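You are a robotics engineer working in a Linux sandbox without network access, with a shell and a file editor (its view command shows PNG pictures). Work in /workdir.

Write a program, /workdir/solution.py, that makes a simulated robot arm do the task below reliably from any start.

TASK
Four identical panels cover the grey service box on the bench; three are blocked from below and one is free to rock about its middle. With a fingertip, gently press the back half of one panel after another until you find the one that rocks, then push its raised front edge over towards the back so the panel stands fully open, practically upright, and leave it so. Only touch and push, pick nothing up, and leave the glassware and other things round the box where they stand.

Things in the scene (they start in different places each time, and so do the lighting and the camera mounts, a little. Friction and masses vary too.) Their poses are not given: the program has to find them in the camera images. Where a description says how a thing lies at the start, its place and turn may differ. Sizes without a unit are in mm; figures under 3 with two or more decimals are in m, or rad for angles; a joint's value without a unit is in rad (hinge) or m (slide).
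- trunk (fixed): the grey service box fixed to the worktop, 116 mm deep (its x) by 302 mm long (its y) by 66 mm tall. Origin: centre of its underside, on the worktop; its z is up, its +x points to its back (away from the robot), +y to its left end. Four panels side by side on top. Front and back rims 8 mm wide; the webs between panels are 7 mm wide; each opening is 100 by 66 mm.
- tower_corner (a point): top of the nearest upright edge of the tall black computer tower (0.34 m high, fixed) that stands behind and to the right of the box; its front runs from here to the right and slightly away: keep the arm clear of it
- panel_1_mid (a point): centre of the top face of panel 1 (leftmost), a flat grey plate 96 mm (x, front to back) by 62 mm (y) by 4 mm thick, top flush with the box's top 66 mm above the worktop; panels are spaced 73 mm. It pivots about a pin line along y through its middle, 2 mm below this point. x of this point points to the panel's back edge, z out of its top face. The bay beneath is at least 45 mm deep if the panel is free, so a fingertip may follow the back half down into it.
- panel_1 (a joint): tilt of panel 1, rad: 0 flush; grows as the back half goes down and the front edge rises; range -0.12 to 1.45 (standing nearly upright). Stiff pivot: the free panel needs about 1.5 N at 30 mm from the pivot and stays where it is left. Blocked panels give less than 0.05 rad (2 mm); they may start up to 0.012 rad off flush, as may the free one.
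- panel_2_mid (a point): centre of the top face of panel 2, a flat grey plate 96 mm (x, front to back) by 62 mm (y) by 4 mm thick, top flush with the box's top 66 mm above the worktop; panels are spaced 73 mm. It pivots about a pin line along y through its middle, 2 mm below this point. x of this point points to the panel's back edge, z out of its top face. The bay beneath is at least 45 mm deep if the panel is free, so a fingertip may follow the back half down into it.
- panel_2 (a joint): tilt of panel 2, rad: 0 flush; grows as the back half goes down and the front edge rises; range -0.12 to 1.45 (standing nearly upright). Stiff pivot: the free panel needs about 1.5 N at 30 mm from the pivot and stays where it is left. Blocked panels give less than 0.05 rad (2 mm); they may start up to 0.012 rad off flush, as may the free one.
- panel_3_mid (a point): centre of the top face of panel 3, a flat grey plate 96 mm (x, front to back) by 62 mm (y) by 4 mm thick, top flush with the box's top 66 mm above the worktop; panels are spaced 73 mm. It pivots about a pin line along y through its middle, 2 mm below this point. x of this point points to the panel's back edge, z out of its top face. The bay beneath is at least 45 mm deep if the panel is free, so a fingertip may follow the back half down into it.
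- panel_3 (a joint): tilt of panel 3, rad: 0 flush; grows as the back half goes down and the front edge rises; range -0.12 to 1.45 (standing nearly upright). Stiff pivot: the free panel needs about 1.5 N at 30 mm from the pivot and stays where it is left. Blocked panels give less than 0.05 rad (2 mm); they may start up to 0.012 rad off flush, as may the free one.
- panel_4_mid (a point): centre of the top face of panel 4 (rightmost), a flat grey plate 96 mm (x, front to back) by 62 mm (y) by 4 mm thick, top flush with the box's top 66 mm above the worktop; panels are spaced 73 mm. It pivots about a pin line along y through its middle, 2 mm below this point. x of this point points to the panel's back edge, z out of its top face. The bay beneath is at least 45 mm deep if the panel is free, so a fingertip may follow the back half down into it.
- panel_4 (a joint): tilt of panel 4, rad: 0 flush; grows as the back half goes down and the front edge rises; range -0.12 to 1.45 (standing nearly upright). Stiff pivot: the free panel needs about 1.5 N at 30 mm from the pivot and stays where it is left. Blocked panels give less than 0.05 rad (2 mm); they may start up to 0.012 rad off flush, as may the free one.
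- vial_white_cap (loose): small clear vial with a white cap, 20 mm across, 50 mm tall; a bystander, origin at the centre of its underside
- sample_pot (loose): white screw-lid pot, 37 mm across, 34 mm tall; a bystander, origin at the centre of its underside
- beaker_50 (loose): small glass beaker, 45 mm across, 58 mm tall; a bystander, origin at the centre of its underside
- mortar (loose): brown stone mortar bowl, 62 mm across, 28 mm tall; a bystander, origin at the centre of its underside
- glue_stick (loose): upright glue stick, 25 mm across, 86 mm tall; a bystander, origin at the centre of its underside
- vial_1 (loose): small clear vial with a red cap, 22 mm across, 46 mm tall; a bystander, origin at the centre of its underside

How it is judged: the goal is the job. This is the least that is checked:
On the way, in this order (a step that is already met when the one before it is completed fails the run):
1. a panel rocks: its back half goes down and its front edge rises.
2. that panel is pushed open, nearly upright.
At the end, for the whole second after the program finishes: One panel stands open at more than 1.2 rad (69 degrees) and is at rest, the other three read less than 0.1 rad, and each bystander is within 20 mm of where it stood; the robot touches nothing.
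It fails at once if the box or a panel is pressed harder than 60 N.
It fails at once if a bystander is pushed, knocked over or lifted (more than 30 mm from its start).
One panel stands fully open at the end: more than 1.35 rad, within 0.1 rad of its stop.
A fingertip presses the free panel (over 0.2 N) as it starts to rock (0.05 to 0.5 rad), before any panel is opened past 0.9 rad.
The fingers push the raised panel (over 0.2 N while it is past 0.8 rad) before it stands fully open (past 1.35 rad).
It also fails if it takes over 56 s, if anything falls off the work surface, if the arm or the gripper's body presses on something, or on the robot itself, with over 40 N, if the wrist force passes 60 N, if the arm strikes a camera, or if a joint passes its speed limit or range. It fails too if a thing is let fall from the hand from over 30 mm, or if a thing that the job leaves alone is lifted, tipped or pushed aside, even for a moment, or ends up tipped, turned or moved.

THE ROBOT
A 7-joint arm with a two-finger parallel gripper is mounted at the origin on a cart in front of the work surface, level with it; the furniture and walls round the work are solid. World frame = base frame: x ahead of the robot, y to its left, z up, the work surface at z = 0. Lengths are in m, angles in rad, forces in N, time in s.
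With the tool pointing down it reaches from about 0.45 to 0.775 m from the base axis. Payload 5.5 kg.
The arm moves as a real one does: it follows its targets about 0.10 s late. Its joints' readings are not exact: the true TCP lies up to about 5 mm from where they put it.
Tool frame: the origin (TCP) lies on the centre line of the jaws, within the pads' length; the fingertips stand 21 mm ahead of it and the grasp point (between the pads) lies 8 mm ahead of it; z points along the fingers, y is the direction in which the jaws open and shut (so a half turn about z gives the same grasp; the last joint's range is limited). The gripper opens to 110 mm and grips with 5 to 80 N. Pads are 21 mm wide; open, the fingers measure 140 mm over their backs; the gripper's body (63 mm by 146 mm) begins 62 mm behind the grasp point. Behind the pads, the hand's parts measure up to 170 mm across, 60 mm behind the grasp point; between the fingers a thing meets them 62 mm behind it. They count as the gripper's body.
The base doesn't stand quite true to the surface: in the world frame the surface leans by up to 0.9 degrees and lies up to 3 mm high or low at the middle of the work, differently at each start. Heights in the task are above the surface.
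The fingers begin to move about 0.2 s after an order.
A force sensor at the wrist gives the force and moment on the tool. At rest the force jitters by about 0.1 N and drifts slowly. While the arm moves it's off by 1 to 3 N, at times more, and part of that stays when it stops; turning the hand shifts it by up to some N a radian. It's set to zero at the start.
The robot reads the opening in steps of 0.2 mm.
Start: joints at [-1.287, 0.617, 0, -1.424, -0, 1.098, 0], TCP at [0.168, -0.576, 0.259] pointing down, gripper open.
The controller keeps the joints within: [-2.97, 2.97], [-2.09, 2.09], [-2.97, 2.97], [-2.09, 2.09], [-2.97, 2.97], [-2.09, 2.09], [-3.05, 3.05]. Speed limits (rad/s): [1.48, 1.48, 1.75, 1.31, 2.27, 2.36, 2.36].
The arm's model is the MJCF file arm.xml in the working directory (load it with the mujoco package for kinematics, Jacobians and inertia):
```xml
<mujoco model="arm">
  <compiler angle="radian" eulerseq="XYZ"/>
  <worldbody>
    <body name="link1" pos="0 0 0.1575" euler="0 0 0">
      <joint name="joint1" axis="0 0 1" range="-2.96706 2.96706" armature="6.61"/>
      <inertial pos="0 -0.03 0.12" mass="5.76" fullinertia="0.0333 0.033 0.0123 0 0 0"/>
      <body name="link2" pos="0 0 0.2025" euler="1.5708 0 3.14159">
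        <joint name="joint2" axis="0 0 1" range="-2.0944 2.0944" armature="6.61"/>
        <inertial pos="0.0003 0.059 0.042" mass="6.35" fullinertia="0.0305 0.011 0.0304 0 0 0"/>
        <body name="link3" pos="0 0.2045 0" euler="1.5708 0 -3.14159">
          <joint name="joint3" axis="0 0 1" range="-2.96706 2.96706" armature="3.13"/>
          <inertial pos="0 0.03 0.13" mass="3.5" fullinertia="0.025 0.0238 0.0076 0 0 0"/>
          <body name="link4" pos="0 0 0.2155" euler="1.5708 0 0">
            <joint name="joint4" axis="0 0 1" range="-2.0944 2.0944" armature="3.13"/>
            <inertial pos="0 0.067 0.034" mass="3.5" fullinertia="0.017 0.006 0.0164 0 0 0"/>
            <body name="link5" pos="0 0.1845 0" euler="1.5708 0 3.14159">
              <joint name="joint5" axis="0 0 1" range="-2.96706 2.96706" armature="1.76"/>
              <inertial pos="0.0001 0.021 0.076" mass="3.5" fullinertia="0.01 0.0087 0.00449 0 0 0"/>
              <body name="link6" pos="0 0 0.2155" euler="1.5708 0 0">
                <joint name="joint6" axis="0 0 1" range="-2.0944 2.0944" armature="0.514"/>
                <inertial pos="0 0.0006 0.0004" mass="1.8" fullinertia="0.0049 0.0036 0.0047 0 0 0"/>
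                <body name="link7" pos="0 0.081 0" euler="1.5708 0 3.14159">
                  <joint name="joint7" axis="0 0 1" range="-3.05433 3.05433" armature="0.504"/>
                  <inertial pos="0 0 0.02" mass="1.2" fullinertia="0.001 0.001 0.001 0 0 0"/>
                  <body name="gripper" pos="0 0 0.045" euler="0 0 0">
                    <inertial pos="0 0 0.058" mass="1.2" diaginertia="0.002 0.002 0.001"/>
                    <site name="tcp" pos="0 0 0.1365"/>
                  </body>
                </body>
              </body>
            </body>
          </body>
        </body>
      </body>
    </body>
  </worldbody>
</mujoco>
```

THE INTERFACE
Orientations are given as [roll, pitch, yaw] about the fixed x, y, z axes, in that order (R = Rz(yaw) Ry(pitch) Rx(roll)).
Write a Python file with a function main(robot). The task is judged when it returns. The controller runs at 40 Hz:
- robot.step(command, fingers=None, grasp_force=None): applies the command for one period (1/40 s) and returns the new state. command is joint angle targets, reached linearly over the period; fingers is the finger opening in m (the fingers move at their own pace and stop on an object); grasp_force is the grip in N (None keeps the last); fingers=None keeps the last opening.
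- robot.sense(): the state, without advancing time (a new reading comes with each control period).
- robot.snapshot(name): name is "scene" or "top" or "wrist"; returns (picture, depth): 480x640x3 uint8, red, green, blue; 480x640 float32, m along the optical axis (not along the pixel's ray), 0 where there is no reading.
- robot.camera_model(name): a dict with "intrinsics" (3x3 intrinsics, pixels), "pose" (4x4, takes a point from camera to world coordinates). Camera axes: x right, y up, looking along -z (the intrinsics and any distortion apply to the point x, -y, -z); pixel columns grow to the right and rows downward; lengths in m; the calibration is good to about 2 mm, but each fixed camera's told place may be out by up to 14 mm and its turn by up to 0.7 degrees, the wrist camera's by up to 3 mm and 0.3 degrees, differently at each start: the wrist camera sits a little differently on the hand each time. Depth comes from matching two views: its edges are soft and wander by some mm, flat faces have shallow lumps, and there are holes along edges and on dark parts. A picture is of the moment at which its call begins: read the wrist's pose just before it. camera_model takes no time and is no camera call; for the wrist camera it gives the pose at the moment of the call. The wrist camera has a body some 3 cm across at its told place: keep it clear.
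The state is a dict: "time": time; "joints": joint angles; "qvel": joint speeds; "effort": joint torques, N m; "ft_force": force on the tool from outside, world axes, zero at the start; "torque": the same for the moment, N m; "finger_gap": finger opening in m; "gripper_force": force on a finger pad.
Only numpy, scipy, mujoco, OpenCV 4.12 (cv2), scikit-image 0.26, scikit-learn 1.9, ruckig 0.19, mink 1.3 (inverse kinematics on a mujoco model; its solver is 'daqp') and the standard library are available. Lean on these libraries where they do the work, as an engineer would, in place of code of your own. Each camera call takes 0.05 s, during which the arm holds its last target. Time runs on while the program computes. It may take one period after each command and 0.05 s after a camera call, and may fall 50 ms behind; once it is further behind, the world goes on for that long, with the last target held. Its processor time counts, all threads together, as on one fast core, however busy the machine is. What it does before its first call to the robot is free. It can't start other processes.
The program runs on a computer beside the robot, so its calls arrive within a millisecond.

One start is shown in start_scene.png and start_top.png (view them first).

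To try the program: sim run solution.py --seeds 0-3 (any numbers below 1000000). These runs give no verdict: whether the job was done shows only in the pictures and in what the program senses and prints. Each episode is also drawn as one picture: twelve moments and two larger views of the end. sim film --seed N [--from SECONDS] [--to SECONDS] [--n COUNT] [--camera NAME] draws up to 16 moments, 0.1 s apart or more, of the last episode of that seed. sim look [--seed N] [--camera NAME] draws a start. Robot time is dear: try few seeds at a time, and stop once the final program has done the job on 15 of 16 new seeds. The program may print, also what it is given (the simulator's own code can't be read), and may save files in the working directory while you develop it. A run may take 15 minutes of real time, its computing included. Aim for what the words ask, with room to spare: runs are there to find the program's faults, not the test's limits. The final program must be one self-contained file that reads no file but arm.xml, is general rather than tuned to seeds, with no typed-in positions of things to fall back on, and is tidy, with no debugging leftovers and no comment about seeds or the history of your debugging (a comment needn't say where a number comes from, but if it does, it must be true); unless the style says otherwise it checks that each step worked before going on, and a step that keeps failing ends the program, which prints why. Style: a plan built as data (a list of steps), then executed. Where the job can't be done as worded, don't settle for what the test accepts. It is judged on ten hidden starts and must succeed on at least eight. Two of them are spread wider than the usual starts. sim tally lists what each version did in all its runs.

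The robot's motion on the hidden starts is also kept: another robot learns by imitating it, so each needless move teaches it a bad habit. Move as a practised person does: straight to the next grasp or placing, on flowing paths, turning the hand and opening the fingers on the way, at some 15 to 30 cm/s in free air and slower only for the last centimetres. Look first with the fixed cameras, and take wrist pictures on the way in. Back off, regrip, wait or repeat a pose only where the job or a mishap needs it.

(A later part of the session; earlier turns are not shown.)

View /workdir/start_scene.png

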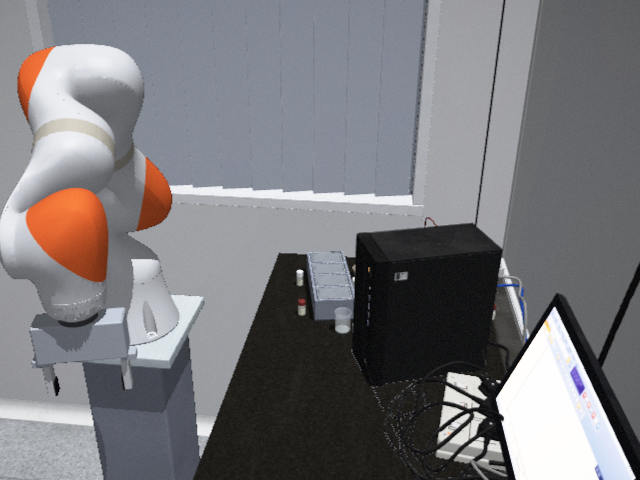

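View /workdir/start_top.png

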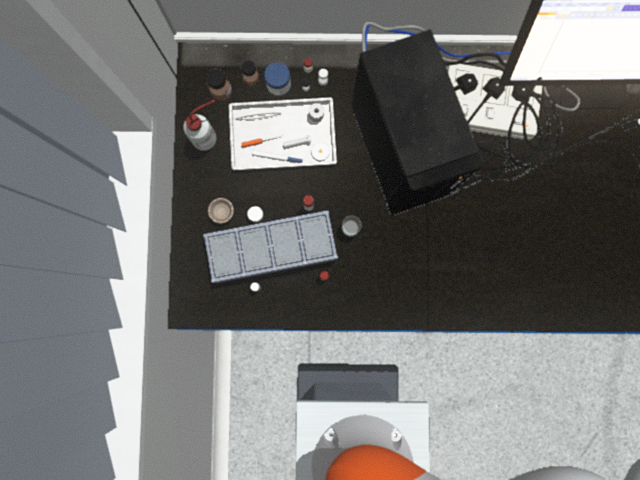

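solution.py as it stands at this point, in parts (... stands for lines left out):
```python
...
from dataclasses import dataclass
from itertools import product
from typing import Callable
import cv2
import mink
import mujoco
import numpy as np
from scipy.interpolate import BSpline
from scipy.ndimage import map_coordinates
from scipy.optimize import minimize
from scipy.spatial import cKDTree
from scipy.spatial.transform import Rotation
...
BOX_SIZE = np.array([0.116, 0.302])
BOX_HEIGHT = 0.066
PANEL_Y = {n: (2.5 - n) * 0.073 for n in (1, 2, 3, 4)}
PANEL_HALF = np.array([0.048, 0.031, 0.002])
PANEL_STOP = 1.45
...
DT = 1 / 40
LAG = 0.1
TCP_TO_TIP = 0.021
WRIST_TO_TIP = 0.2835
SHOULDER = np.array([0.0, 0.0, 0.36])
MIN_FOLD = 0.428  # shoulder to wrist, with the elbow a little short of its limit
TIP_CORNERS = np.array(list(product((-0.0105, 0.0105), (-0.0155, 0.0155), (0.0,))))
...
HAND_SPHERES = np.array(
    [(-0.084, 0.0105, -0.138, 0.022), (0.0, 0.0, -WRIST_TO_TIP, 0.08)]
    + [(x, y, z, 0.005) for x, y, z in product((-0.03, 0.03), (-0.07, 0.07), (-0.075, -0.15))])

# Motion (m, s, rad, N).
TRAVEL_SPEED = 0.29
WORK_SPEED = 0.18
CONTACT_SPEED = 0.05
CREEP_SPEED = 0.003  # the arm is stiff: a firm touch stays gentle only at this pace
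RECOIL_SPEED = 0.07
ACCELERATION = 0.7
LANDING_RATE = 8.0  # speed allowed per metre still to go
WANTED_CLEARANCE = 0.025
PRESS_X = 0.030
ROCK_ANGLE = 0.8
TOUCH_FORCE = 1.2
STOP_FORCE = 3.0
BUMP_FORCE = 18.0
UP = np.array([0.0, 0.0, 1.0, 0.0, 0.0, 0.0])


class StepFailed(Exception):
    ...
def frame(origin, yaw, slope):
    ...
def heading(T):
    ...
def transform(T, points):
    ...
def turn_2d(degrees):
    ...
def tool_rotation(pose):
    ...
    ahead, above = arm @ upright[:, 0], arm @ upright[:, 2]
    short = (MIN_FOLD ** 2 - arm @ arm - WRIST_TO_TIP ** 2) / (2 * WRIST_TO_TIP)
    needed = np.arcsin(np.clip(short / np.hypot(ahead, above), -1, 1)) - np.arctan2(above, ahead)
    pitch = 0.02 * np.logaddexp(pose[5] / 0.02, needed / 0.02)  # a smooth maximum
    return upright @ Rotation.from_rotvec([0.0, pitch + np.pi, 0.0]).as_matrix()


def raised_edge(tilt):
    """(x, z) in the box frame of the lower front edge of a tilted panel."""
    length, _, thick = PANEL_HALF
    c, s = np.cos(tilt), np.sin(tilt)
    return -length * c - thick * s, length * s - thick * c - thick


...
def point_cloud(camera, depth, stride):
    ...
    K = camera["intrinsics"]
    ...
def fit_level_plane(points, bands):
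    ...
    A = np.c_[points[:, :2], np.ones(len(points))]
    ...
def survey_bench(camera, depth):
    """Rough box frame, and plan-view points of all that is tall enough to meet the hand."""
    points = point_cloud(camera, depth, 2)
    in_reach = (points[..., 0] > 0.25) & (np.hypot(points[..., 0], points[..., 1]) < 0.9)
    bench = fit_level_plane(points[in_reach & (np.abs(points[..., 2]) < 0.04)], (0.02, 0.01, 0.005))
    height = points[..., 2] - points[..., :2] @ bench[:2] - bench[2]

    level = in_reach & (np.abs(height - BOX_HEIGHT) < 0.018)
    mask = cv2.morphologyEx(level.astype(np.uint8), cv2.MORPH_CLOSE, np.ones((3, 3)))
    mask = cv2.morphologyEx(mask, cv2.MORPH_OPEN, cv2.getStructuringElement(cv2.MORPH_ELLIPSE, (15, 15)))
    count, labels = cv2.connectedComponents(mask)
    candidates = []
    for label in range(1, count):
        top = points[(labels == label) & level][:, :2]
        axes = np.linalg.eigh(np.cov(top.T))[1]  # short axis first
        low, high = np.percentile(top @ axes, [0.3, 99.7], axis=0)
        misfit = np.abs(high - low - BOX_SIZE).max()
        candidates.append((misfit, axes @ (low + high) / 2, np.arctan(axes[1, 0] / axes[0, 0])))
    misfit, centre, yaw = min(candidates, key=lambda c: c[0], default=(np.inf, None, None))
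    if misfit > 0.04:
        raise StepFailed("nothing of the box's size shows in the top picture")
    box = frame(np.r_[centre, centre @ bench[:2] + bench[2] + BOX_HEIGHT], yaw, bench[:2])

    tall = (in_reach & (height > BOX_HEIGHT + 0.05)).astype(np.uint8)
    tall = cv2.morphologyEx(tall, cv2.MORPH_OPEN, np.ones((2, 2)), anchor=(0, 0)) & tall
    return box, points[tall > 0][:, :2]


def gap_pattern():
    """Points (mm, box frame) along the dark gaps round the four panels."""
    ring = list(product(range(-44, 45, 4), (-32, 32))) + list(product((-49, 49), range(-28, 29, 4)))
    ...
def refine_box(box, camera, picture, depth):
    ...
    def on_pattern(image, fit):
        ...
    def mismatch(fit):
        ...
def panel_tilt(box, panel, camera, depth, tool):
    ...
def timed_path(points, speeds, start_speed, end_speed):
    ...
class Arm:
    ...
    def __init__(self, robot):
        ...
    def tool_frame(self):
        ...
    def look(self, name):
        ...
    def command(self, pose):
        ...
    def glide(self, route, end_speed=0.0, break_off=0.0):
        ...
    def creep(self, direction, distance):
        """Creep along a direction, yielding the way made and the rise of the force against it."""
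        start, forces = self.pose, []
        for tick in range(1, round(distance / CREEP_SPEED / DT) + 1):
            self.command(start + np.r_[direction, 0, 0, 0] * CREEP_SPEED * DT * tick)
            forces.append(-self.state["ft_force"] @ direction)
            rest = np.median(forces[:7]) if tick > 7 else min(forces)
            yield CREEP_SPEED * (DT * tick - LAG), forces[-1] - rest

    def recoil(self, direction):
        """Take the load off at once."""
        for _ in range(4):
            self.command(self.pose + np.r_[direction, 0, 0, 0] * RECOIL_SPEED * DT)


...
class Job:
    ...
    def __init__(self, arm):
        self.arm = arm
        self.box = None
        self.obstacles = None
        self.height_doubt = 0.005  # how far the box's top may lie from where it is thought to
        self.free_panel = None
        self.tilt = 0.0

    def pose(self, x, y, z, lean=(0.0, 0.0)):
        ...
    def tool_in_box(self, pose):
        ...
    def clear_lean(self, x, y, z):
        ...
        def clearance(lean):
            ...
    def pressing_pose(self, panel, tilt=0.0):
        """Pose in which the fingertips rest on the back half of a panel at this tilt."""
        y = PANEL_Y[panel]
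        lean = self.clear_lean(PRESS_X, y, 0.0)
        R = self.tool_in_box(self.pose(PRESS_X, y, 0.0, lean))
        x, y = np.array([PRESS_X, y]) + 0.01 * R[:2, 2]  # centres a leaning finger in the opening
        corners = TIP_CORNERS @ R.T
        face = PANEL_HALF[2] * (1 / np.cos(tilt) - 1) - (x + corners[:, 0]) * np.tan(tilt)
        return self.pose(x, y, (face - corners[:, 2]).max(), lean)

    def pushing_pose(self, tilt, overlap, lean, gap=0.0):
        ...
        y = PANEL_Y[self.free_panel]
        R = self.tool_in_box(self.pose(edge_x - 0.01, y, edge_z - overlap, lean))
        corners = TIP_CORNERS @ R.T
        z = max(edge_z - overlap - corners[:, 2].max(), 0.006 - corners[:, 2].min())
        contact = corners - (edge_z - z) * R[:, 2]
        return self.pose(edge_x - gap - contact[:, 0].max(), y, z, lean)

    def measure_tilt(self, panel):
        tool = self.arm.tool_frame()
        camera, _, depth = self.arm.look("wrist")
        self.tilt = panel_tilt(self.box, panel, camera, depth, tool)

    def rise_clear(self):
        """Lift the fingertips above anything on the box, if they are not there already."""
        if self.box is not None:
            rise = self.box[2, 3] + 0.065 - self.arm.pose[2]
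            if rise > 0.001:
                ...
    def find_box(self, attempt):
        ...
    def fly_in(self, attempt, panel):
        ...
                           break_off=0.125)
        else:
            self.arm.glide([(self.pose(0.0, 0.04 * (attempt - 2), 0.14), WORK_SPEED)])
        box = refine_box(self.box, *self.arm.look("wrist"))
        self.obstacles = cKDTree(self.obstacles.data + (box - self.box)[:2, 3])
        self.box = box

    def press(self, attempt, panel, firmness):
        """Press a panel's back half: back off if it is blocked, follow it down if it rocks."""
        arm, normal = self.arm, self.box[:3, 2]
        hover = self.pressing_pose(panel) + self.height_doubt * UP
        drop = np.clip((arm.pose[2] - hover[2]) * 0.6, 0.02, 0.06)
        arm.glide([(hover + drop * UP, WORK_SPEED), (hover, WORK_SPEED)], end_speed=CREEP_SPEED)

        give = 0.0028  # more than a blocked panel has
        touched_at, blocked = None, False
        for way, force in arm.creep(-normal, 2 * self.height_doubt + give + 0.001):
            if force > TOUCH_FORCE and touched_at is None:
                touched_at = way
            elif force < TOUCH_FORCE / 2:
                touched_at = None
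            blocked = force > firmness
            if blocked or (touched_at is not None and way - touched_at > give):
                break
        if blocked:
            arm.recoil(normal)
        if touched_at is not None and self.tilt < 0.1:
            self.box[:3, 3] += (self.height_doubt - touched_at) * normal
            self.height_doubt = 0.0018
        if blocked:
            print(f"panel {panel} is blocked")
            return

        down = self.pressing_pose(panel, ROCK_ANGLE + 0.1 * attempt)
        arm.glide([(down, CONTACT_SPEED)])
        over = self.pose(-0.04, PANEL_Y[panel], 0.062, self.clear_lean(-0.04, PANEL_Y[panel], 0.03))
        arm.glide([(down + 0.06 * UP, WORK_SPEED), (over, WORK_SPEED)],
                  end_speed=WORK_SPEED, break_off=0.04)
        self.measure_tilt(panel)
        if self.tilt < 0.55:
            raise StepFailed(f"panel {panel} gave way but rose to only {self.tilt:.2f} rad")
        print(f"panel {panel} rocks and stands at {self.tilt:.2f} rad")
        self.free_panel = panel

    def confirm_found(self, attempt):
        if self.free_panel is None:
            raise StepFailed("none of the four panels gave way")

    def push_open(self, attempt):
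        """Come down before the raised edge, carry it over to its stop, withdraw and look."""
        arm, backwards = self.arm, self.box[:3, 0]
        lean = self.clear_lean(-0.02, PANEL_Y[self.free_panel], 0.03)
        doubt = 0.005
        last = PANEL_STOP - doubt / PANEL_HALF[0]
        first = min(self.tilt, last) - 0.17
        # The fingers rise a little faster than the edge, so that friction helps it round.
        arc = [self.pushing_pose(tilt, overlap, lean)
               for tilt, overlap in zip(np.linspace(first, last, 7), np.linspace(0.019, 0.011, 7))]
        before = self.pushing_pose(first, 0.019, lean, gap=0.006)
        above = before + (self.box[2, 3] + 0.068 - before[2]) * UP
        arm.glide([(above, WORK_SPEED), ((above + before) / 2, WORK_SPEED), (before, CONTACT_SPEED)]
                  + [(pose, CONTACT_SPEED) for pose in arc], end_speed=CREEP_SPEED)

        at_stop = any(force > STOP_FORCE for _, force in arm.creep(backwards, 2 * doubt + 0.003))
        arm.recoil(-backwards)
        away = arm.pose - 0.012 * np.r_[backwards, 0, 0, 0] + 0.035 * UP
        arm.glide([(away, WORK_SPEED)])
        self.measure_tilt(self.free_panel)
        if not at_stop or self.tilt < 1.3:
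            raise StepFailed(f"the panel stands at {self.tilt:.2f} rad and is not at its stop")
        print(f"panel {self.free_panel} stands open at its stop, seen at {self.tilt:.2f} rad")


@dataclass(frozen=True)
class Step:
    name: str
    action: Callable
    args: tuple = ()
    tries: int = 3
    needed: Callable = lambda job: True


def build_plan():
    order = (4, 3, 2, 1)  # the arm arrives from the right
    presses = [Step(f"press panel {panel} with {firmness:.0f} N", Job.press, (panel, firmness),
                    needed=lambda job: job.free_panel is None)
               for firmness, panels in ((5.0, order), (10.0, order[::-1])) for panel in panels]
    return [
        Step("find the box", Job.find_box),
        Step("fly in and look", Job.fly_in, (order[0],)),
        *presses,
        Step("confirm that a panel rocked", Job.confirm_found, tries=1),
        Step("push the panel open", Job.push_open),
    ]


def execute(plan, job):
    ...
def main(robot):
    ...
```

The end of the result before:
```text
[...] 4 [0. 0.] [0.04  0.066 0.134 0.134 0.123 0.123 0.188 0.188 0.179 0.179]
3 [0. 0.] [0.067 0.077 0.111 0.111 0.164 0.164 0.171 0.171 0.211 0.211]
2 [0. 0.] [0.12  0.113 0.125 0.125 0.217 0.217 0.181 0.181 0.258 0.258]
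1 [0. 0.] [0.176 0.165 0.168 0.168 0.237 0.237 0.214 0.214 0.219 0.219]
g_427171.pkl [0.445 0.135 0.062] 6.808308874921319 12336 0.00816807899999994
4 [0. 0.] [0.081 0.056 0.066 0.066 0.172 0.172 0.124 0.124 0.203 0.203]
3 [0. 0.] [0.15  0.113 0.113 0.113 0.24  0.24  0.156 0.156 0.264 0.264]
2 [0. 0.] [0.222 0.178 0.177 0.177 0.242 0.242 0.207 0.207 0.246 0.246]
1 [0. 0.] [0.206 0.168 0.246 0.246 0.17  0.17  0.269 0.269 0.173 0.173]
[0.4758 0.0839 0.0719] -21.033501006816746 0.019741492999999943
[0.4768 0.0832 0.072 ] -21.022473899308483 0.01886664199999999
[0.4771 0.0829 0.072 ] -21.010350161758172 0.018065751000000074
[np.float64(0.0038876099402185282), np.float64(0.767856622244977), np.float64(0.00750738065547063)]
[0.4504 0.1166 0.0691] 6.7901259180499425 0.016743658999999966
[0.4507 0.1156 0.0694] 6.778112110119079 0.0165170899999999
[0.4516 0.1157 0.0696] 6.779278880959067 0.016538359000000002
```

```bash
cd /workdir; python - <<'E'
s=open('solution.py').read()
s=s.replace("""    tall = (in_reach & (height > BOX_HEIGHT + 0.05)).astype(np.uint8)
    tall = cv2.morphologyEx(tall, cv2.MORPH_OPEN, np.ones((2, 2)), anchor=(0, 0)) & tall
""","""    tall = (in_reach & (height > BOX_HEIGHT + 0.05)).astype(np.uint8)
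    tall &= cv2.medianBlur(tall, 3)
""")
open('solution.py','w').write(s)
E
cat solution.py dbg_tail.py > dbg.py; sim run dbg.py --seeds 0-2
```

```text
seed 0: ran (16.4 s)
  peaks (forces smoothed over 0.04 s; joint_speed as a share of its limit): {'wrist_N': 8.0, 'joint_speed': 0.45}
  printed:
    panel 4 is blocked
    panel 3 rocks and stands at 0.91 rad
    panel 3 stands open at its stop, seen at 1.45 rad
    done
    key 418957 box [0.475 0.084 0.071] -21.1 leans [0. 0.] gaps [(2.38, 0.075), (9.38, 0.075)]
     t 3.5 touch 6.1 end 6.6 peak 11.0 [ 0.1  0.5 -0.   0.1  1.3  3.   3.   2.8  2.9  2.8  4.7  8.1]
     t 6.8 touch 1.4 end 4.2 peak 5.9 [2.9 3.2 3.  3.1 3.1 3.  3.2 3.2 2.9 2.8 3.1 3.4]
     t 11.2 touch 9.0 end 9.2 peak 3.1 [0.4 0.3 0.4 0.4 0.1 0.3 0.3 0.2 0.9 1.6 2.3 3. ]
seed 1: ran (20.67 s)
  peaks (forces smoothed over 0.04 s; joint_speed as a share of its limit): {'wrist_N': 6.96, 'joint_speed': 0.46}
  printed:
    panel 4 is blocked
    panel 3 is blocked
    panel 2 is blocked
    panel 1 rocks and stands at 0.98 rad
    panel 1 stands open at its stop, seen at 1.45 rad
    done
    key 427171 box [0.45  0.116 0.07 ] 6.8 leans [0. 0.] gaps [(2.62, 0.075), (13.18, 0.075)]
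     t 3.7 touch 5.3 end 5.9 peak 9.7 [0.2 0.3 0.3 0.3 1.5 2.8 2.8 2.7 2.9 2.8 3.8 7.1]
     t 6.8 touch 1.4 end 2.2 peak 9.2 [0.1 2.6 2.6 2.6 2.7 3.  2.9 2.7 2.8 2.8 3.1 6.6]
     t 8.7 touch 1.9 end 2.3 peak 9.3 [0.  0.3 0.2 0.1 0.6 2.9 2.9 3.2 3.3 3.1 3.2 6.6]
     t 10.6 touch 1.4 end 4.3 peak 6.7 [3.7 3.5 3.6 3.6 3.5 3.5 3.3 3.4 3.6 3.3 3.3 3.5]
     t 14.9 touch 10.7 end 10.9 peak 3.8 [0.3 0.1 0.5 0.7 0.4 0.5 0.4 0.6 1.4 2.3 2.8 3.4]
seed 2: ran (18.95 s)
  peaks (forces smoothed over 0.04 s; joint_speed as a share of its limit): {'wrist_N': 6.06, 'joint_speed': 0.46}
  printed:
    panel 4 is blocked
    panel 3 is blocked
    panel 2 rocks and stands at 0.94 rad
    panel 2 stands open at its stop, seen at 1.45 rad
    done
    key 397652 box [0.465 0.248 0.07 ] 16.4 leans [0. 0.] gaps [(3.08, 0.075), (11.68, 0.075)]
     t 4.2 touch 4.3 end 5.4 peak 8.6 [1.6 1.6 1.9 1.7 2.2 2.4 2.7 2.8 3.  2.8 2.8 5.9]
     t 7.2 touch 1.4 end 2.4 peak 8.2 [1.3 1.3 1.4 1.2 1.6 2.3 2.7 2.6 2.8 2.8 3.1 5.7]
     t 9.2 touch 1.3 end 4.1 peak 6.6 [3.1 3.2 3.2 3.2 3.2 2.9 3.3 2.9 3.1 3.2 3.4 3.4]
     t 13.5 touch 9.8 end 10.0 peak 3.4 [0.3 0.5 0.2 0.4 0.3 0.3 0.4 0.6 1.2 2.  2.5 3.3]
seed 0 drawn, picture: /workdir/pics/film_9_0.png
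seed 1 drawn, picture: /workdir/pics/film_9_1.png
seed 2 drawn, picture: /workdir/pics/film_9_2.png
3 run
```

```bash
cd /workdir; sim film --seed 0 --from 7.5 --to 16.3 --n 16 --camera wrist; cat > pl.py <<'E'
import pickle,sys,numpy as np
from solution import *
np.set_printoptions(precision=1,suppress=True,linewidth=200)
L,shots,marks,box=pickle.load(open('runs/%s.pkl'%sys.argv[1],'rb'))
P=transform(np.linalg.inv(box),L[:,1:4])*1e3;F=L[:,7:10]@box[:3,:3]
v=np.r_[0,np.linalg.norm(np.diff(P,axis=0),axis=1)/np.diff(L[:,0])]
for i in range(0,len(L),int(sys.argv[2])): print('%.2f'%L[i,0],P[i],'v %.0f'%v[i],F[i],'lean %.1f'%np.degrees(np.arccos(-tool_rotation(L[i,1:7])[2,2])))
E
python pl.py 418957 4
```

View /workdir/pics/film_9_0.png

```text
picture: /workdir/pics/part_0_0.png
0.07 [ -50.4 -724.7  171.9] v 0 [-0.   0.  -0.2] lean 0.0
0.17 [ -49.7 -719.6  171.9] v 78 [-0.4 -1.   0.2] lean 0.0
0.28 [ -48.  -707.7  171.6] v 146 [-0.1 -2.  -0.1] lean 0.0
0.38 [ -45.4 -688.9  171.3] v 215 [-1.1 -1.3  1. ] lean 0.0
0.47 [ -41.8 -663.3  170.8] v 283 [ 0.2 -1.8 -0.3] lean 0.0
0.57 [ -37.8 -635.   170.2] v 286 [-1.3 -0.1 -0.9] lean 0.0
0.68 [ -33.9 -606.7  169.5] v 286 [-1.4 -0.2  0.4] lean 0.0
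0.78 [ -29.9 -578.3  168.9] v 286 [-1.3 -0.3  0.6] lean 0.0
0.88 [ -26.  -550.1  168.1] v 286 [-0.5 -0.2 -0.4] lean 0.0
0.97 [ -22.  -521.8  167.2] v 285 [-1.1 -0.7 -0.3] lean 0.0
1.07 [ -18.1 -493.6  166.2] v 285 [-1.   0.4  0.2] lean 0.0
1.18 [ -14.1 -465.4  165.1] v 284 [-0.3 -0.8 -0. ] lean 0.0
1.27 [ -10.2 -437.4  163.7] v 283 [-1.  -0.5  0. ] lean 0.0
1.38 [  -6.3 -409.5  162.1] v 282 [-1.   0.5 -0.7] lean 0.0
1.48 [  -2.4 -381.8  160.1] v 280 [-0.8 -0.2  0.1] lean 0.0
1.57 [   1.4 -354.3  157.8] v 277 [-1.1 -0.2 -0. ] lean 0.0
1.68 [   5.3 -327.2  154.9] v 274 [-0.9 -0.8  0.1] lean 0.0
1.77 [   9.  -300.5  151.5] v 270 [-1.4  0.3 -0.1] lean 0.0
1.88 [  12.7 -274.3  147.3] v 265 [-0.7 -0.4  0.2] lean 0.0
1.98 [  16.3 -249.   142.3] v 259 [-0.7 -1.   0.2] lean 0.0
2.08 [  19.7 -224.6  136.2] v 251 [-0.8 -0.4  0. ] lean 0.0
2.17 [  23.  -201.5  128.7] v 241 [-1.6 -0.6  0.3] lean 0.0
2.27 [  26.  -180.2  119.8] v 228 [-0.7  0.4  0.7] lean 0.0
2.38 [  28.7 -161.1  109.3] v 214 [-1.4 -0.6  0.4] lean 0.0
2.52 [  30.5 -146.3   99.3] v 180 [-1.5 -2.4  1.1] lean 0.0
2.62 [  31.3 -132.8   87.3] v 180 [-0.5 -0.8  0.5] lean 0.0
2.73 [  31.2 -122.2   72.8] v 180 [-0.7  0.4 -0.2] lean 0.0
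2.83 [  30.8 -115.2   56.2] v 181 [-1.2  0.4  0.6] lean 0.0
2.92 [  30.3 -111.4   38.5] v 181 [-0.3  0.1  0.2] lean 0.0
3.02 [  30.1 -109.9   22.5] v 137 [-0.9 -0.7  0.2] lean 0.0
3.12 [  30.  -109.6   13.1] v 69 [-1.1 -0.3 -1.8] lean 0.0
3.23 [  30.  -109.5    8.9] v 31 [-0.9 -1.1 -0.7] lean 0.0
3.33 [  30.  -109.5    7. ] v 14 [-0.8 -0.9 -0.7] lean 0.0
3.42 [  30.  -109.5    6.1] v 6 [-1.1 -0.8 -0.3] lean 0.0
3.52 [  30.  -109.5    5.7] v 3 [-1.  -0.6 -0.3] lean 0.0
3.62 [  30.  -109.5    5.4] v 3 [-1.2 -0.7 -0.2] lean 0.0
3.73 [  30.  -109.5    5.1] v 3 [-1.4 -0.9 -0.1] lean 0.0
3.83 [  30.  -109.5    4.8] v 3 [-1.3 -0.9 -0.1] lean 0.0
3.92 [  30.  -109.5    4.5] v 3 [-1.3 -0.7 -0.2] lean 0.0
4.03 [  30.  -109.5    4.2] v 3 [-1.3 -0.7  0. ] lean 0.0
4.12 [  30.  -109.5    3.9] v 3 [-1.2 -0.8  0.1] lean 0.0
4.22 [  30.  -109.5    3.6] v 3 [-1.  -0.8  0. ] lean 0.0
4.33 [  30.  -109.5    3.3] v 3 [-1.2 -0.7 -0.3] lean 0.0
4.42 [  30.  -109.5    3. ] v 3 [-1.2 -0.7 -0. ] lean 0.0
4.53 [  30.  -109.5    2.7] v 3 [-1.2 -0.5 -0. ] lean 0.0
4.62 [  30.  -109.5    2.4] v 3 [-1.2 -0.9 -0.1] lean 0.0
4.72 [  30.  -109.5    2.1] v 3 [-1.  -0.6 -0.1] lean 0.0
4.83 [  30.  -109.5    1.8] v 3 [-1.3 -0.7 -0.2] lean 0.0
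4.92 [  30.  -109.5    1.5] v 3 [-1.1 -0.8 -0.1] lean 0.0
5.03 [  30.  -109.5    1.2] v 3 [-1.3 -0.7 -0.2] lean 0.0
5.12 [  30.  -109.5    0.9] v 3 [-1.5 -0.9 -0.1] lean 0.0
5.22 [  30.  -109.5    0.6] v 3 [-1.1 -0.7  0. ] lean 0.0
5.33 [  30.  -109.5    0.3] v 3 [-1.  -0.7 -0.1] lean 0.0
5.42 [  30.  -109.5    0. ] v 3 [-1.1 -0.8 -0. ] lean 0.0
5.53 [  30.  -109.5   -0.3] v 3 [-1.  -1.  -0.1] lean 0.0
5.62 [  30.  -109.5   -0.6] v 3 [-1.4 -0.6  1.1] lean 0.0
5.72 [  30.  -109.5   -0.9] v 3 [-1.2 -1.   2.8] lean 0.0
5.83 [  30.  -109.5    0.6] v 70 [-2.6 -1.5 10.8] lean 0.0
5.92 [  30.  -109.3    7.2] v 53 [-0.9 -0.6 -0.4] lean 0.0
6.03 [  30.  -103.1   12.3] v 107 [-1.1 -2.1  0.4] lean 0.0
6.12 [ 30.  -88.6  15.7] v 175 [-1.2 -2.6  0.5] lean 0.0
6.22 [ 30.  -70.8  16.4] v 179 [-1.4 -2.2  0.7] lean 0.0
6.33 [ 30.  -53.5  14.2] v 165 [-1.4 -1.4  1.4] lean 0.0
6.42 [ 30.  -42.2   9.9] v 96 [-1.6  0.5 -0.2] lean 0.0
6.53 [ 30.  -37.8   5.9] v 43 [-1.3  0.2 -0.4] lean 0.0
6.62 [ 30.  -36.8   3.4] v 20 [-1.4 -0.1 -0.3] lean 0.0
6.72 [ 30.  -36.6   2.2] v 9 [-0.8 -0.5 -0.1] lean 0.0
6.83 [ 30.  -36.6   1.6] v 4 [-1.  -0.6 -0.1] lean 0.0
6.92 [ 30.  -36.6   1.3] v 3 [-1.3 -0.5 -0.2] lean 0.0
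7.03 [ 30.  -36.6   1. ] v 3 [-1.1 -0.7 -0.2] lean 0.0
7.12 [ 30.  -36.6   0.7] v 3 [-1.2 -0.9  0.1] lean 0.0
7.22 [ 30.  -36.6   0.4] v 3 [-1.2 -0.6  0.1] lean 0.0
7.33 [ 30.  -36.6   0.1] v 3 [-1.  -0.5  0.1] lean 0.0
7.42 [ 30.  -36.6  -0.2] v 3 [-1.4 -0.9  1.2] lean 0.0
7.53 [ 30.  -36.6  -0.5] v 3 [-1.1 -1.   2.5] lean 0.0
7.62 [ 30.  -36.6  -0.8] v 3 [-1.1 -1.   2.5] lean 0.0
7.72 [ 30.  -36.6  -1.1] v 3 [-0.9 -1.2  2.9] lean 0.0
7.83 [ 30.  -36.6  -1.4] v 3 [-0.6 -1.   2.9] lean 0.0
7.92 [ 30.  -36.6  -1.7] v 3 [-0.5 -0.9  3.2] lean 0.0
8.03 [ 30.  -36.6  -2. ] v 3 [-0.3 -1.2  3. ] lean 0.0
8.12 [ 30.  -36.6  -2.3] v 3 [-0.4 -1.   3. ] lean 0.0
8.22 [ 30.  -36.6  -2.6] v 3 [-0.3 -1.2  3.2] lean 0.0
8.32 [ 30.  -36.6  -2.9] v 3 [-0.2 -1.5  3.2] lean 0.0
8.43 [ 30.  -36.6  -5.2] v 48 [-0.9 -1.4  4.3] lean 0.0
8.53 [ 30.  -36.6 -10.4] v 51 [-3.2 -0.7  5.7] lean 0.0
8.62 [ 30.  -36.6 -15.4] v 45 [-0.8 -1.2  4.6] lean 0.0
8.72 [ 30.  -36.6 -18.1] v 20 [-0.  -0.5  3.1] lean 0.0
8.82 [ 30.  -36.6 -18.9] v 9 [-0.4 -0.6  1.9] lean 0.0
8.93 [ 29.9 -36.5 -13.6] v 78 [-1.1 -0.9 -1.2] lean 0.0
9.03 [ 28.3 -36.5  -1.5] v 148 [-0.7 -0.9 -1.3] lean 0.0
9.12 [ 22.9 -36.4  15.1] v 180 [ 0.  -0.6 -0.3] lean 0.0
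9.22 [ 13.2 -36.3  30.2] v 180 [-0.3 -1.1 -0.3] lean 0.0
9.32 [  0.2 -36.3  42.6] v 180 [ 0.  -0.4  0.5] lean 0.0
9.47 [-14.8 -36.4  52.5] v 181 [ 0.5 -0.8 -0.4] lean 0.0
9.57 [-30.5 -36.4  61.3] v 176 [ 0.  -0.7 -0.4] lean 0.1
9.68 [-42.9 -36.3  65.4] v 105 [-1.6 -1.1  1.7] lean 0.4
9.78 [-49.8 -36.2  62.9] v 74 [-2.5 -0.7  1.6] lean 1.1
9.88 [-53.3 -36.2  52.4] v 138 [-2.2 -0.6  2. ] lean 1.9
9.97 [-53.7 -36.3  36.2] v 158 [-2.4 -0.7  1. ] lean 2.2
10.07 [-53.5 -36.4  23.1] v 114 [-1.4 -0.3 -0.7] lean 2.4
10.18 [-52.6 -36.5  14.3] v 75 [-1.3 -0.5 -0.9] lean 2.3
10.28 [-49.8 -36.5  10.1] v 38 [-1.5 -1.2 -1.1] lean 1.8
10.38 [-45.8 -36.5  12.3] v 50 [-1.2 -0.8 -1.4] lean 1.2
10.47 [-42.7 -36.5  16.3] v 50 [-0.8 -0.7 -0.1] lean 0.8
10.57 [-39.4 -36.5  20.1] v 50 [-1.3 -1.   0.2] lean 0.5
10.68 [-35.9 -36.5  23.7] v 50 [-1.1 -0.8  0.4] lean 0.3
10.78 [-32.1 -36.5  27. ] v 50 [-2.4 -1.  -0.6] lean 0.2
10.88 [-28.1 -36.5  30. ] v 50 [-2.2 -1.  -0.8] lean 0.1
10.97 [-25.2 -36.5  31.9] v 25 [-1.5 -1.1 -0.4] lean 0.0
11.07 [-23.9 -36.5  32.7] v 11 [-1.9 -0.8 -0.8] lean 0.0
11.18 [-23.3 -36.5  33.1] v 5 [-2.1 -1.  -0.9] lean 0.0
11.28 [-23.  -36.5  33.2] v 3 [-2.2 -0.9 -0.8] lean 0.0
11.38 [-22.7 -36.5  33.2] v 3 [-2.1 -1.1 -0.7] lean 0.0
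11.47 [-22.4 -36.5  33.2] v 3 [-2.4 -0.9  0.1] lean 0.0
11.57 [-22.1 -36.5  33.2] v 3 [-2.6 -0.9  1.1] lean 0.0
11.68 [-21.8 -36.5  33.2] v 3 [-2.6 -1.2  1.2] lean 0.0
11.78 [-21.5 -36.5  33.2] v 3 [-2.4 -0.7  1.3] lean 0.0
11.88 [-21.2 -36.5  33.2] v 3 [-2.6 -0.9  1.1] lean 0.0
11.97 [-20.9 -36.5  33.2] v 3 [-2.2 -1.   1. ] lean 0.0
12.07 [-20.6 -36.5  33.2] v 3 [-2.5 -0.6  1. ] lean 0.0
12.18 [-20.3 -36.5  33.2] v 3 [-2.3 -0.9  0.9] lean 0.0
12.28 [-20.  -36.5  33.2] v 3 [-2.4 -0.8  1. ] lean 0.0
12.38 [-19.7 -36.5  33.2] v 3 [-2.6 -0.6  0.8] lean 0.0
12.47 [-19.4 -36.5  33.2] v 3 [-2.7 -0.7  1.3] lean 0.0
12.57 [-19.1 -36.5  33.2] v 3 [-2.4 -0.6  1.3] lean 0.0
12.68 [-18.8 -36.5  33.2] v 3 [-2.4 -0.7  1. ] lean 0.0
12.78 [-18.5 -36.5  33.2] v 3 [-2.5 -0.7  0.9] lean 0.0
12.88 [-18.2 -36.5  33.2] v 3 [-2.5 -0.5  1.2] lean 0.0
12.97 [-17.9 -36.5  33.2] v 3 [-2.3 -0.6  1.1] lean 0.0
13.07 [-17.6 -36.5  33.2] v 3 [-2.1 -0.6  0.9] lean 0.0
13.18 [-17.3 -36.5  33.2] v 3 [-2.3 -0.7  1. ] lean 0.0
13.28 [-17.  -36.5  33.2] v 3 [-2.3 -0.8  0.7] lean 0.0
13.38 [-16.7 -36.5  33.2] v 3 [-2.2 -0.7  1. ] lean 0.0
13.47 [-16.4 -36.5  33.2] v 3 [-2.5 -0.9  0.9] lean 0.0
13.57 [-16.1 -36.5  33.2] v 3 [-2.3 -0.9  0.8] lean 0.0
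13.68 [-15.8 -36.5  33.2] v 3 [-2.4 -0.7  1. ] lean 0.0
13.78 [-15.5 -36.5  33.2] v 3 [-2.4 -0.8  1. ] lean 0.0
13.88 [-15.2 -36.5  33.2] v 3 [-2.4 -0.7  1.1] lean 0.0
13.97 [-14.9 -36.5  33.2] v 3 [-2.6 -0.9  1.3] lean 0.0
14.07 [-14.6 -36.5  33.2] v 3 [-2.3 -0.7  1.1] lean 0.0
14.18 [-14.3 -36.5  33.2] v 3 [-2.5 -0.6  1. ] lean 0.0
14.28 [-14.  -36.5  33.2] v 3 [-2.3 -0.8  1.1] lean 0.0
14.38 [-13.7 -36.5  33.2] v 3 [-5.2 -0.5  2.7] lean 0.0
14.47 [-20.7 -36.5  33.2] v 70 [ 0.4 -0.7  0.2] lean 0.0
14.57 [-27.6 -36.5  36.3] v 83 [-0.9 -0.8 -0.8] lean 0.1
14.68 [-32.1 -36.4  47.3] v 145 [-1.6 -0.6 -2.1] lean 0.1
14.78 [-33.  -36.3  59. ] v 91 [-1.5 -0.8  0.8] lean 0.1
14.88 [-33.  -36.2  64.7] v 41 [-1.1 -1.   0.7] lean 0.1
14.97 [-32.9 -36.2  67.3] v 19 [-1.3 -0.6  0.6] lean 0.1
```

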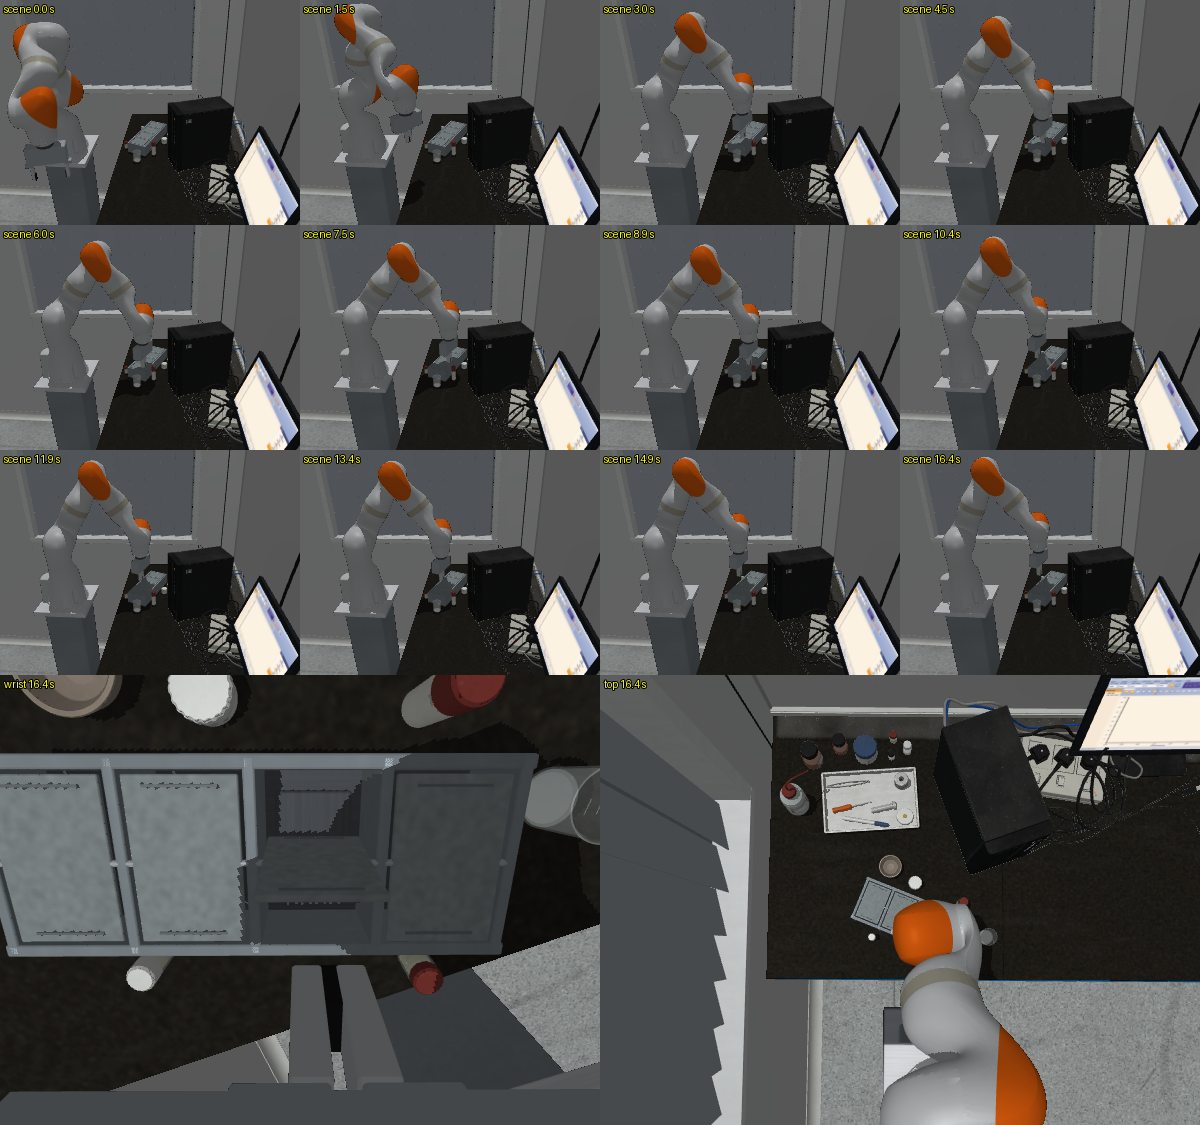

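```bash
cd /workdir; python - <<'E'
s=open('solution.py').read()
def rep(a,b):
    global s
    assert s.count(a)==1,a
    s=s.replace(a,b)
rep("""CREEP_SPEED = 0.003  # the arm is stiff: a firm touch stays gentle only at this pace
""","""CREEP_SPEED = 0.005  # the arm is stiff: a touch stays gentle only at this pace
LOADED_SPEED = 0.003
""")
rep("PRESS_X = 0.030\nROCK_ANGLE = 0.8\n","PRESS_X = 0.033\nBLOCKED_GIVE = 0.0025  # more than a blocked panel gives\nROCK_ANGLE = 0.68\n")
a=s.index("        start, forces = self.pose, []");b=s.index("    def recoil")
s=s[:a]+'''        start, forces = self.pose, []
        way, speed = 0.0, CREEP_SPEED
        while way < distance:
            way += speed * DT
            self.command(start + way * np.r_[direction, 0, 0, 0])
            forces.append(-self.state["ft_force"] @ direction)
            rise = forces[-1] - (np.median(forces[:5]) if len(forces) > 5 else min(forces))
            speed = LOADED_SPEED if rise > TOUCH_FORCE else CREEP_SPEED
            yield way - CREEP_SPEED * LAG, rise

'''+s[b:]
rep("self.height_doubt = 0.005 ","self.height_doubt = 0.0045 ")
rep('''def raised_edge(tilt):''','''def face_height(x, tilt):
    """Height in the box frame of a tilted panel's top face, x behind its pivot."""
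    return PANEL_HALF[2] * (1 / np.cos(tilt) - 1) - x * np.tan(tilt)


def raised_edge(tilt):''')
rep('''        face = PANEL_HALF[2] * (1 / np.cos(tilt) - 1) - (x + corners[:, 0]) * np.tan(tilt)
        return self.pose(x, y, (face - corners[:, 2]).max(), lean)
''','''        return self.pose(x, y, (face_height(x + corners[:, 0], tilt) - corners[:, 2]).max(), lean)
''')
rep('''    def measure_tilt(self, panel):
        tool = self.arm.tool_frame()
        camera, _, depth = self.arm.look("wrist")
        self.tilt = panel_tilt(self.box, panel, camera, depth, tool)
''','''    def measure_tilt(self):
        tool = self.arm.tool_frame()
        camera, _, depth = self.arm.look("wrist")
        self.tilt = panel_tilt(self.box, self.free_panel, camera, depth, tool)
''')
a=s.index("    def press(self");b=s.index("@dataclass(frozen")
s=s[:a]+'''    def press(self, attempt, panel, firmness):
        """Press a panel's back half until it either pushes back firmly or gives way."""
        arm, normal = self.arm, self.box[:3, 2]
        hover = self.pressing_pose(panel) + self.height_doubt * UP
        drop = np.clip((arm.pose[2] - hover[2]) * 0.6, 0.02, 0.06)
        arm.glide([(hover + drop * UP, WORK_SPEED), (hover, WORK_SPEED)], end_speed=CREEP_SPEED)

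        touched_at = None
        for way, force in arm.creep(-normal, self.height_doubt + 0.012):
            if force > TOUCH_FORCE and touched_at is None:
                touched_at = way
            elif force < TOUCH_FORCE / 2:
                touched_at = None
            if force > firmness:
                arm.recoil(normal)
                print(f"panel {panel} is blocked")
                break
            if touched_at is not None and way - touched_at > BLOCKED_GIVE:
                self.free_panel = panel
                print(f"panel {panel} gives way")
                break
        else:
            raise StepFailed("the fingertips felt no panel")
        self.box[:3, 3] += (self.height_doubt - touched_at) * normal
        self.height_doubt = 0.002

    def confirm_found(self, attempt):
        if self.free_panel is None:
            raise StepFailed("none of the four panels gave way")

    def rock(self, attempt):
        """Follow the free panel's back half down, then start over its raised edge and look."""
        arm, y = self.arm, PANEL_Y[self.free_panel]
        down = self.pressing_pose(self.free_panel, ROCK_ANGLE + 0.1 * attempt)
        come_back = [(down + 0.07 * UP, WORK_SPEED), (down + 0.04 * UP, CONTACT_SPEED)] if attempt else []
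        arm.glide(come_back + [(down, CONTACT_SPEED)])
        over = self.pose(-0.04, y, 0.058, self.clear_lean(-0.04, y, 0.03))
        arm.glide([(down + 0.058 * UP, WORK_SPEED), (over, WORK_SPEED)],
                  end_speed=WORK_SPEED, break_off=0.045)
        self.measure_tilt()
        if self.tilt < 0.55:
            raise StepFailed(f"the panel rose to only {self.tilt:.2f} rad")

        # The tilt that this depth gave tells how far behind the pivot the fingertips really were.
        corners = transform(np.linalg.inv(self.box), down[:3] + TIP_CORNERS @ tool_rotation(down).T)
        shift = (face_height(corners[:, 0], self.tilt) - corners[:, 2]).max() / np.tan(self.tilt)
        self.box[:3, 3] -= np.clip(shift, -0.009, 0.009) * self.box[:3, 0]
        print(f"panel {self.free_panel} rocked up to {self.tilt:.2f} rad")

    def push_open(self, attempt):
        """Come down before the raised edge, carry it over to its stop, withdraw and look."""
        arm, backwards = self.arm, self.box[:3, 0]
        lean = self.clear_lean(-0.02, PANEL_Y[self.free_panel], 0.03)
        doubt = 0.003 * (1 + attempt)
        last = PANEL_STOP - doubt / PANEL_HALF[0]
        first = min(self.tilt, last) - 0.13
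        # The fingers rise a little faster than the edge, so that friction helps it round.
        arc = [self.pushing_pose(tilt, overlap, lean)
               for tilt, overlap in zip(np.linspace(first, last, 7), np.linspace(0.019, 0.011, 7))]
        before = self.pushing_pose(first, 0.019, lean, gap=0.007)
        above = before + (self.box[2, 3] + raised_edge(self.tilt)[1] + 0.03 - before[2]) * UP
        arm.glide([(above, WORK_SPEED), ((above + before) / 2, WORK_SPEED), (before, CONTACT_SPEED)]
                  + [(pose, CONTACT_SPEED) for pose in arc], end_speed=CREEP_SPEED)

        at_stop = any(force > STOP_FORCE for _, force in arm.creep(backwards, doubt + 0.008))
        arm.recoil(-backwards)
        arm.glide([(arm.pose - 0.015 * np.r_[backwards, 0, 0, 0] + 0.035 * UP, WORK_SPEED)])
        self.measure_tilt()
        if not at_stop or self.tilt < 1.37:
            raise StepFailed(f"the panel stands at {self.tilt:.2f} rad, short of its stop")
        print(f"panel {self.free_panel} stands open at its stop, seen at {self.tilt:.2f} rad")


'''+s[b:]
rep("self.box[:3, 3] -= np.clip(shift","self.box[:3, 3] += np.clip(shift")
rep('''        Step("push the panel''','''        Step("rock the free panel up", Job.rock),
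        Step("push the panel''')
rep("confirm that a panel rocked","confirm that a panel gave way")
rep("((5.0, order)","((5.5, order)");rep("with {firmness:.0f} N","with up to {firmness:g} N")
open('solution.py','w').write(s)
E
cat > kin.py <<'E'
# offline: extreme box poses, kinematics and clearance only
from solution import *
import solution,pickle
m,im,d=pickle.load(open('g_418957.pkl','rb'))['top'];b0,tall=survey_bench(m,d);tall=tall+[-.012,-.001]
class R:
    def __init__(s):s.q=np.array([-1.287,.6173,0,-1.4244,0,1.0983,0]);s.t=0;s.Q=[]
    def sense(s):return dict(time=s.t,joints=s.q,ft_force=np.zeros(3))
    def step(s,q,**k):s.q=q.copy();s.t+=DT;s.Q.append(s.q);return s.sense()
for x,y,yaw,free in [(.42,.08,-30,4),(.43,.1,0,4),(.52,.04,-30,4),(.53,.05,25,4),(.52,.06,-5,3),(.47,.295,0,1),(.46,.29,28,1),(.5,.29,-25,1)]:
    r=R();a=Arm(r);j=Job(a);j.box=frame([x,y,.07],np.radians(yaw),(0,0));j.obstacles=cKDTree(tall);log=[]
    oc=a.command
    def cmd(p):
        oc(p);T=a.tool_frame();c=T[:3,3]+HAND_SPHERES[:,:3]@T[:3,:3].T
        tips=transform(np.linalg.inv(j.box),T[:3,3]+TIP_CORNERS@T[:3,:3].T)
        log.append((np.linalg.norm(T[:3,3]-p[:3]),(j.obstacles.query(c[:,:2])[0]-HAND_SPHERES[:,3]).min(),np.degrees(np.arccos(-T[2,2])),(c[2:,2]-.07).min(),*tips[:,[0,2]].ravel()))
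    a.command=cmd;a.look=lambda n:(0,0,0);solution.refine_box=lambda b,*k:b
    def creep(dr,dist):
        for i in range(5): cmd(a.pose+np.r_[dr,0,0,0]*CREEP_SPEED*DT)
        yield .003,2
        yield .006,(2 if cur==free and dr[2]<-.5 else 20)
    a.creep=creep;tl=iter([.68,1.45])
    def mt(): j.tilt=next(tl)
    j.measure_tilt=mt;solution.print=lambda *k:0
    try:
        j.fly_in(0,4)
        for cur in range(4,free-1,-1):j.press(0,cur,5.5)
        j.rock(0);n=len(log);j.push_open(0)
    except StepFailed as e:print(e)
    L=np.array(log);Q=np.array(r.Q)
    C=L[:,4:].reshape(-1,4,2);k=np.argmin(C[:,:,1].min(1));C=C[k+20:];ex,ez=raised_edge(.68)
    over=(C[:,:,0].min(1)<ex+.005)&(C[:,:,0].max(1)>ex-.002);over[np.argmin(C[:,:,0].max(1)):]=False
    print((x,y,yaw),'ik %.4f clear %.3f lean %.0f body z %.3f'%(L[:,0].max(),L[:,1].min(),L[:,2].max(),L[:,3].min()),'over edge %.3f'%(C[over][:,:,1].min()-ez-.003),'q4 %.2f'%Q[:,3].min(),'q6 %.2f'%Q[:,5].min(),'speed %.2f'%(np.abs(np.diff(Q,axis=0))/DT/[1.48,1.48,1.75,1.31,2.27,2.36,2.36]).max())
E
python kin.py
```

```text
(0.42, 0.08, -30) ik 0.0000 clear 0.090 lean nan body z 0.054 over edge 0.022 q4 -2.04 q6 0.57 speed 0.53
(0.43, 0.1, 0) ik 0.0000 clear 0.056 lean nan body z 0.059 over edge 0.024 q4 -2.04 q6 0.52 speed 0.48
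(0.52, 0.04, -30) ik 0.0000 clear 0.024 lean 7 body z 0.051 over edge 0.026 q4 -2.04 q6 0.41 speed 0.47
there is no room for the hand beside the box
/workdir/kin.py:15: RuntimeWarning: invalid value encountered in arccos
  log.append((np.linalg.norm(T[:3,3]-p[:3]),(j.obstacles.query(c[:,:2])[0]-HAND_SPHERES[:,3]).min(),np.degrees(np.arccos(-T[2,2])),(c[2:,2]-.07).min(),*tips[:,[0,2]].ravel()))
Traceback (most recent call last):
  File "/workdir/kin.py", line 30, in <module>
    C=L[:,4:].reshape(-1,4,2);k=np.argmin(C[:,:,1].min(1));C=C[k+20:];ex,ez=raised_edge(.68)
      ~^^^^^^
IndexError: too many indices for array: array is 1-dimensional, but 2 were indexed
```

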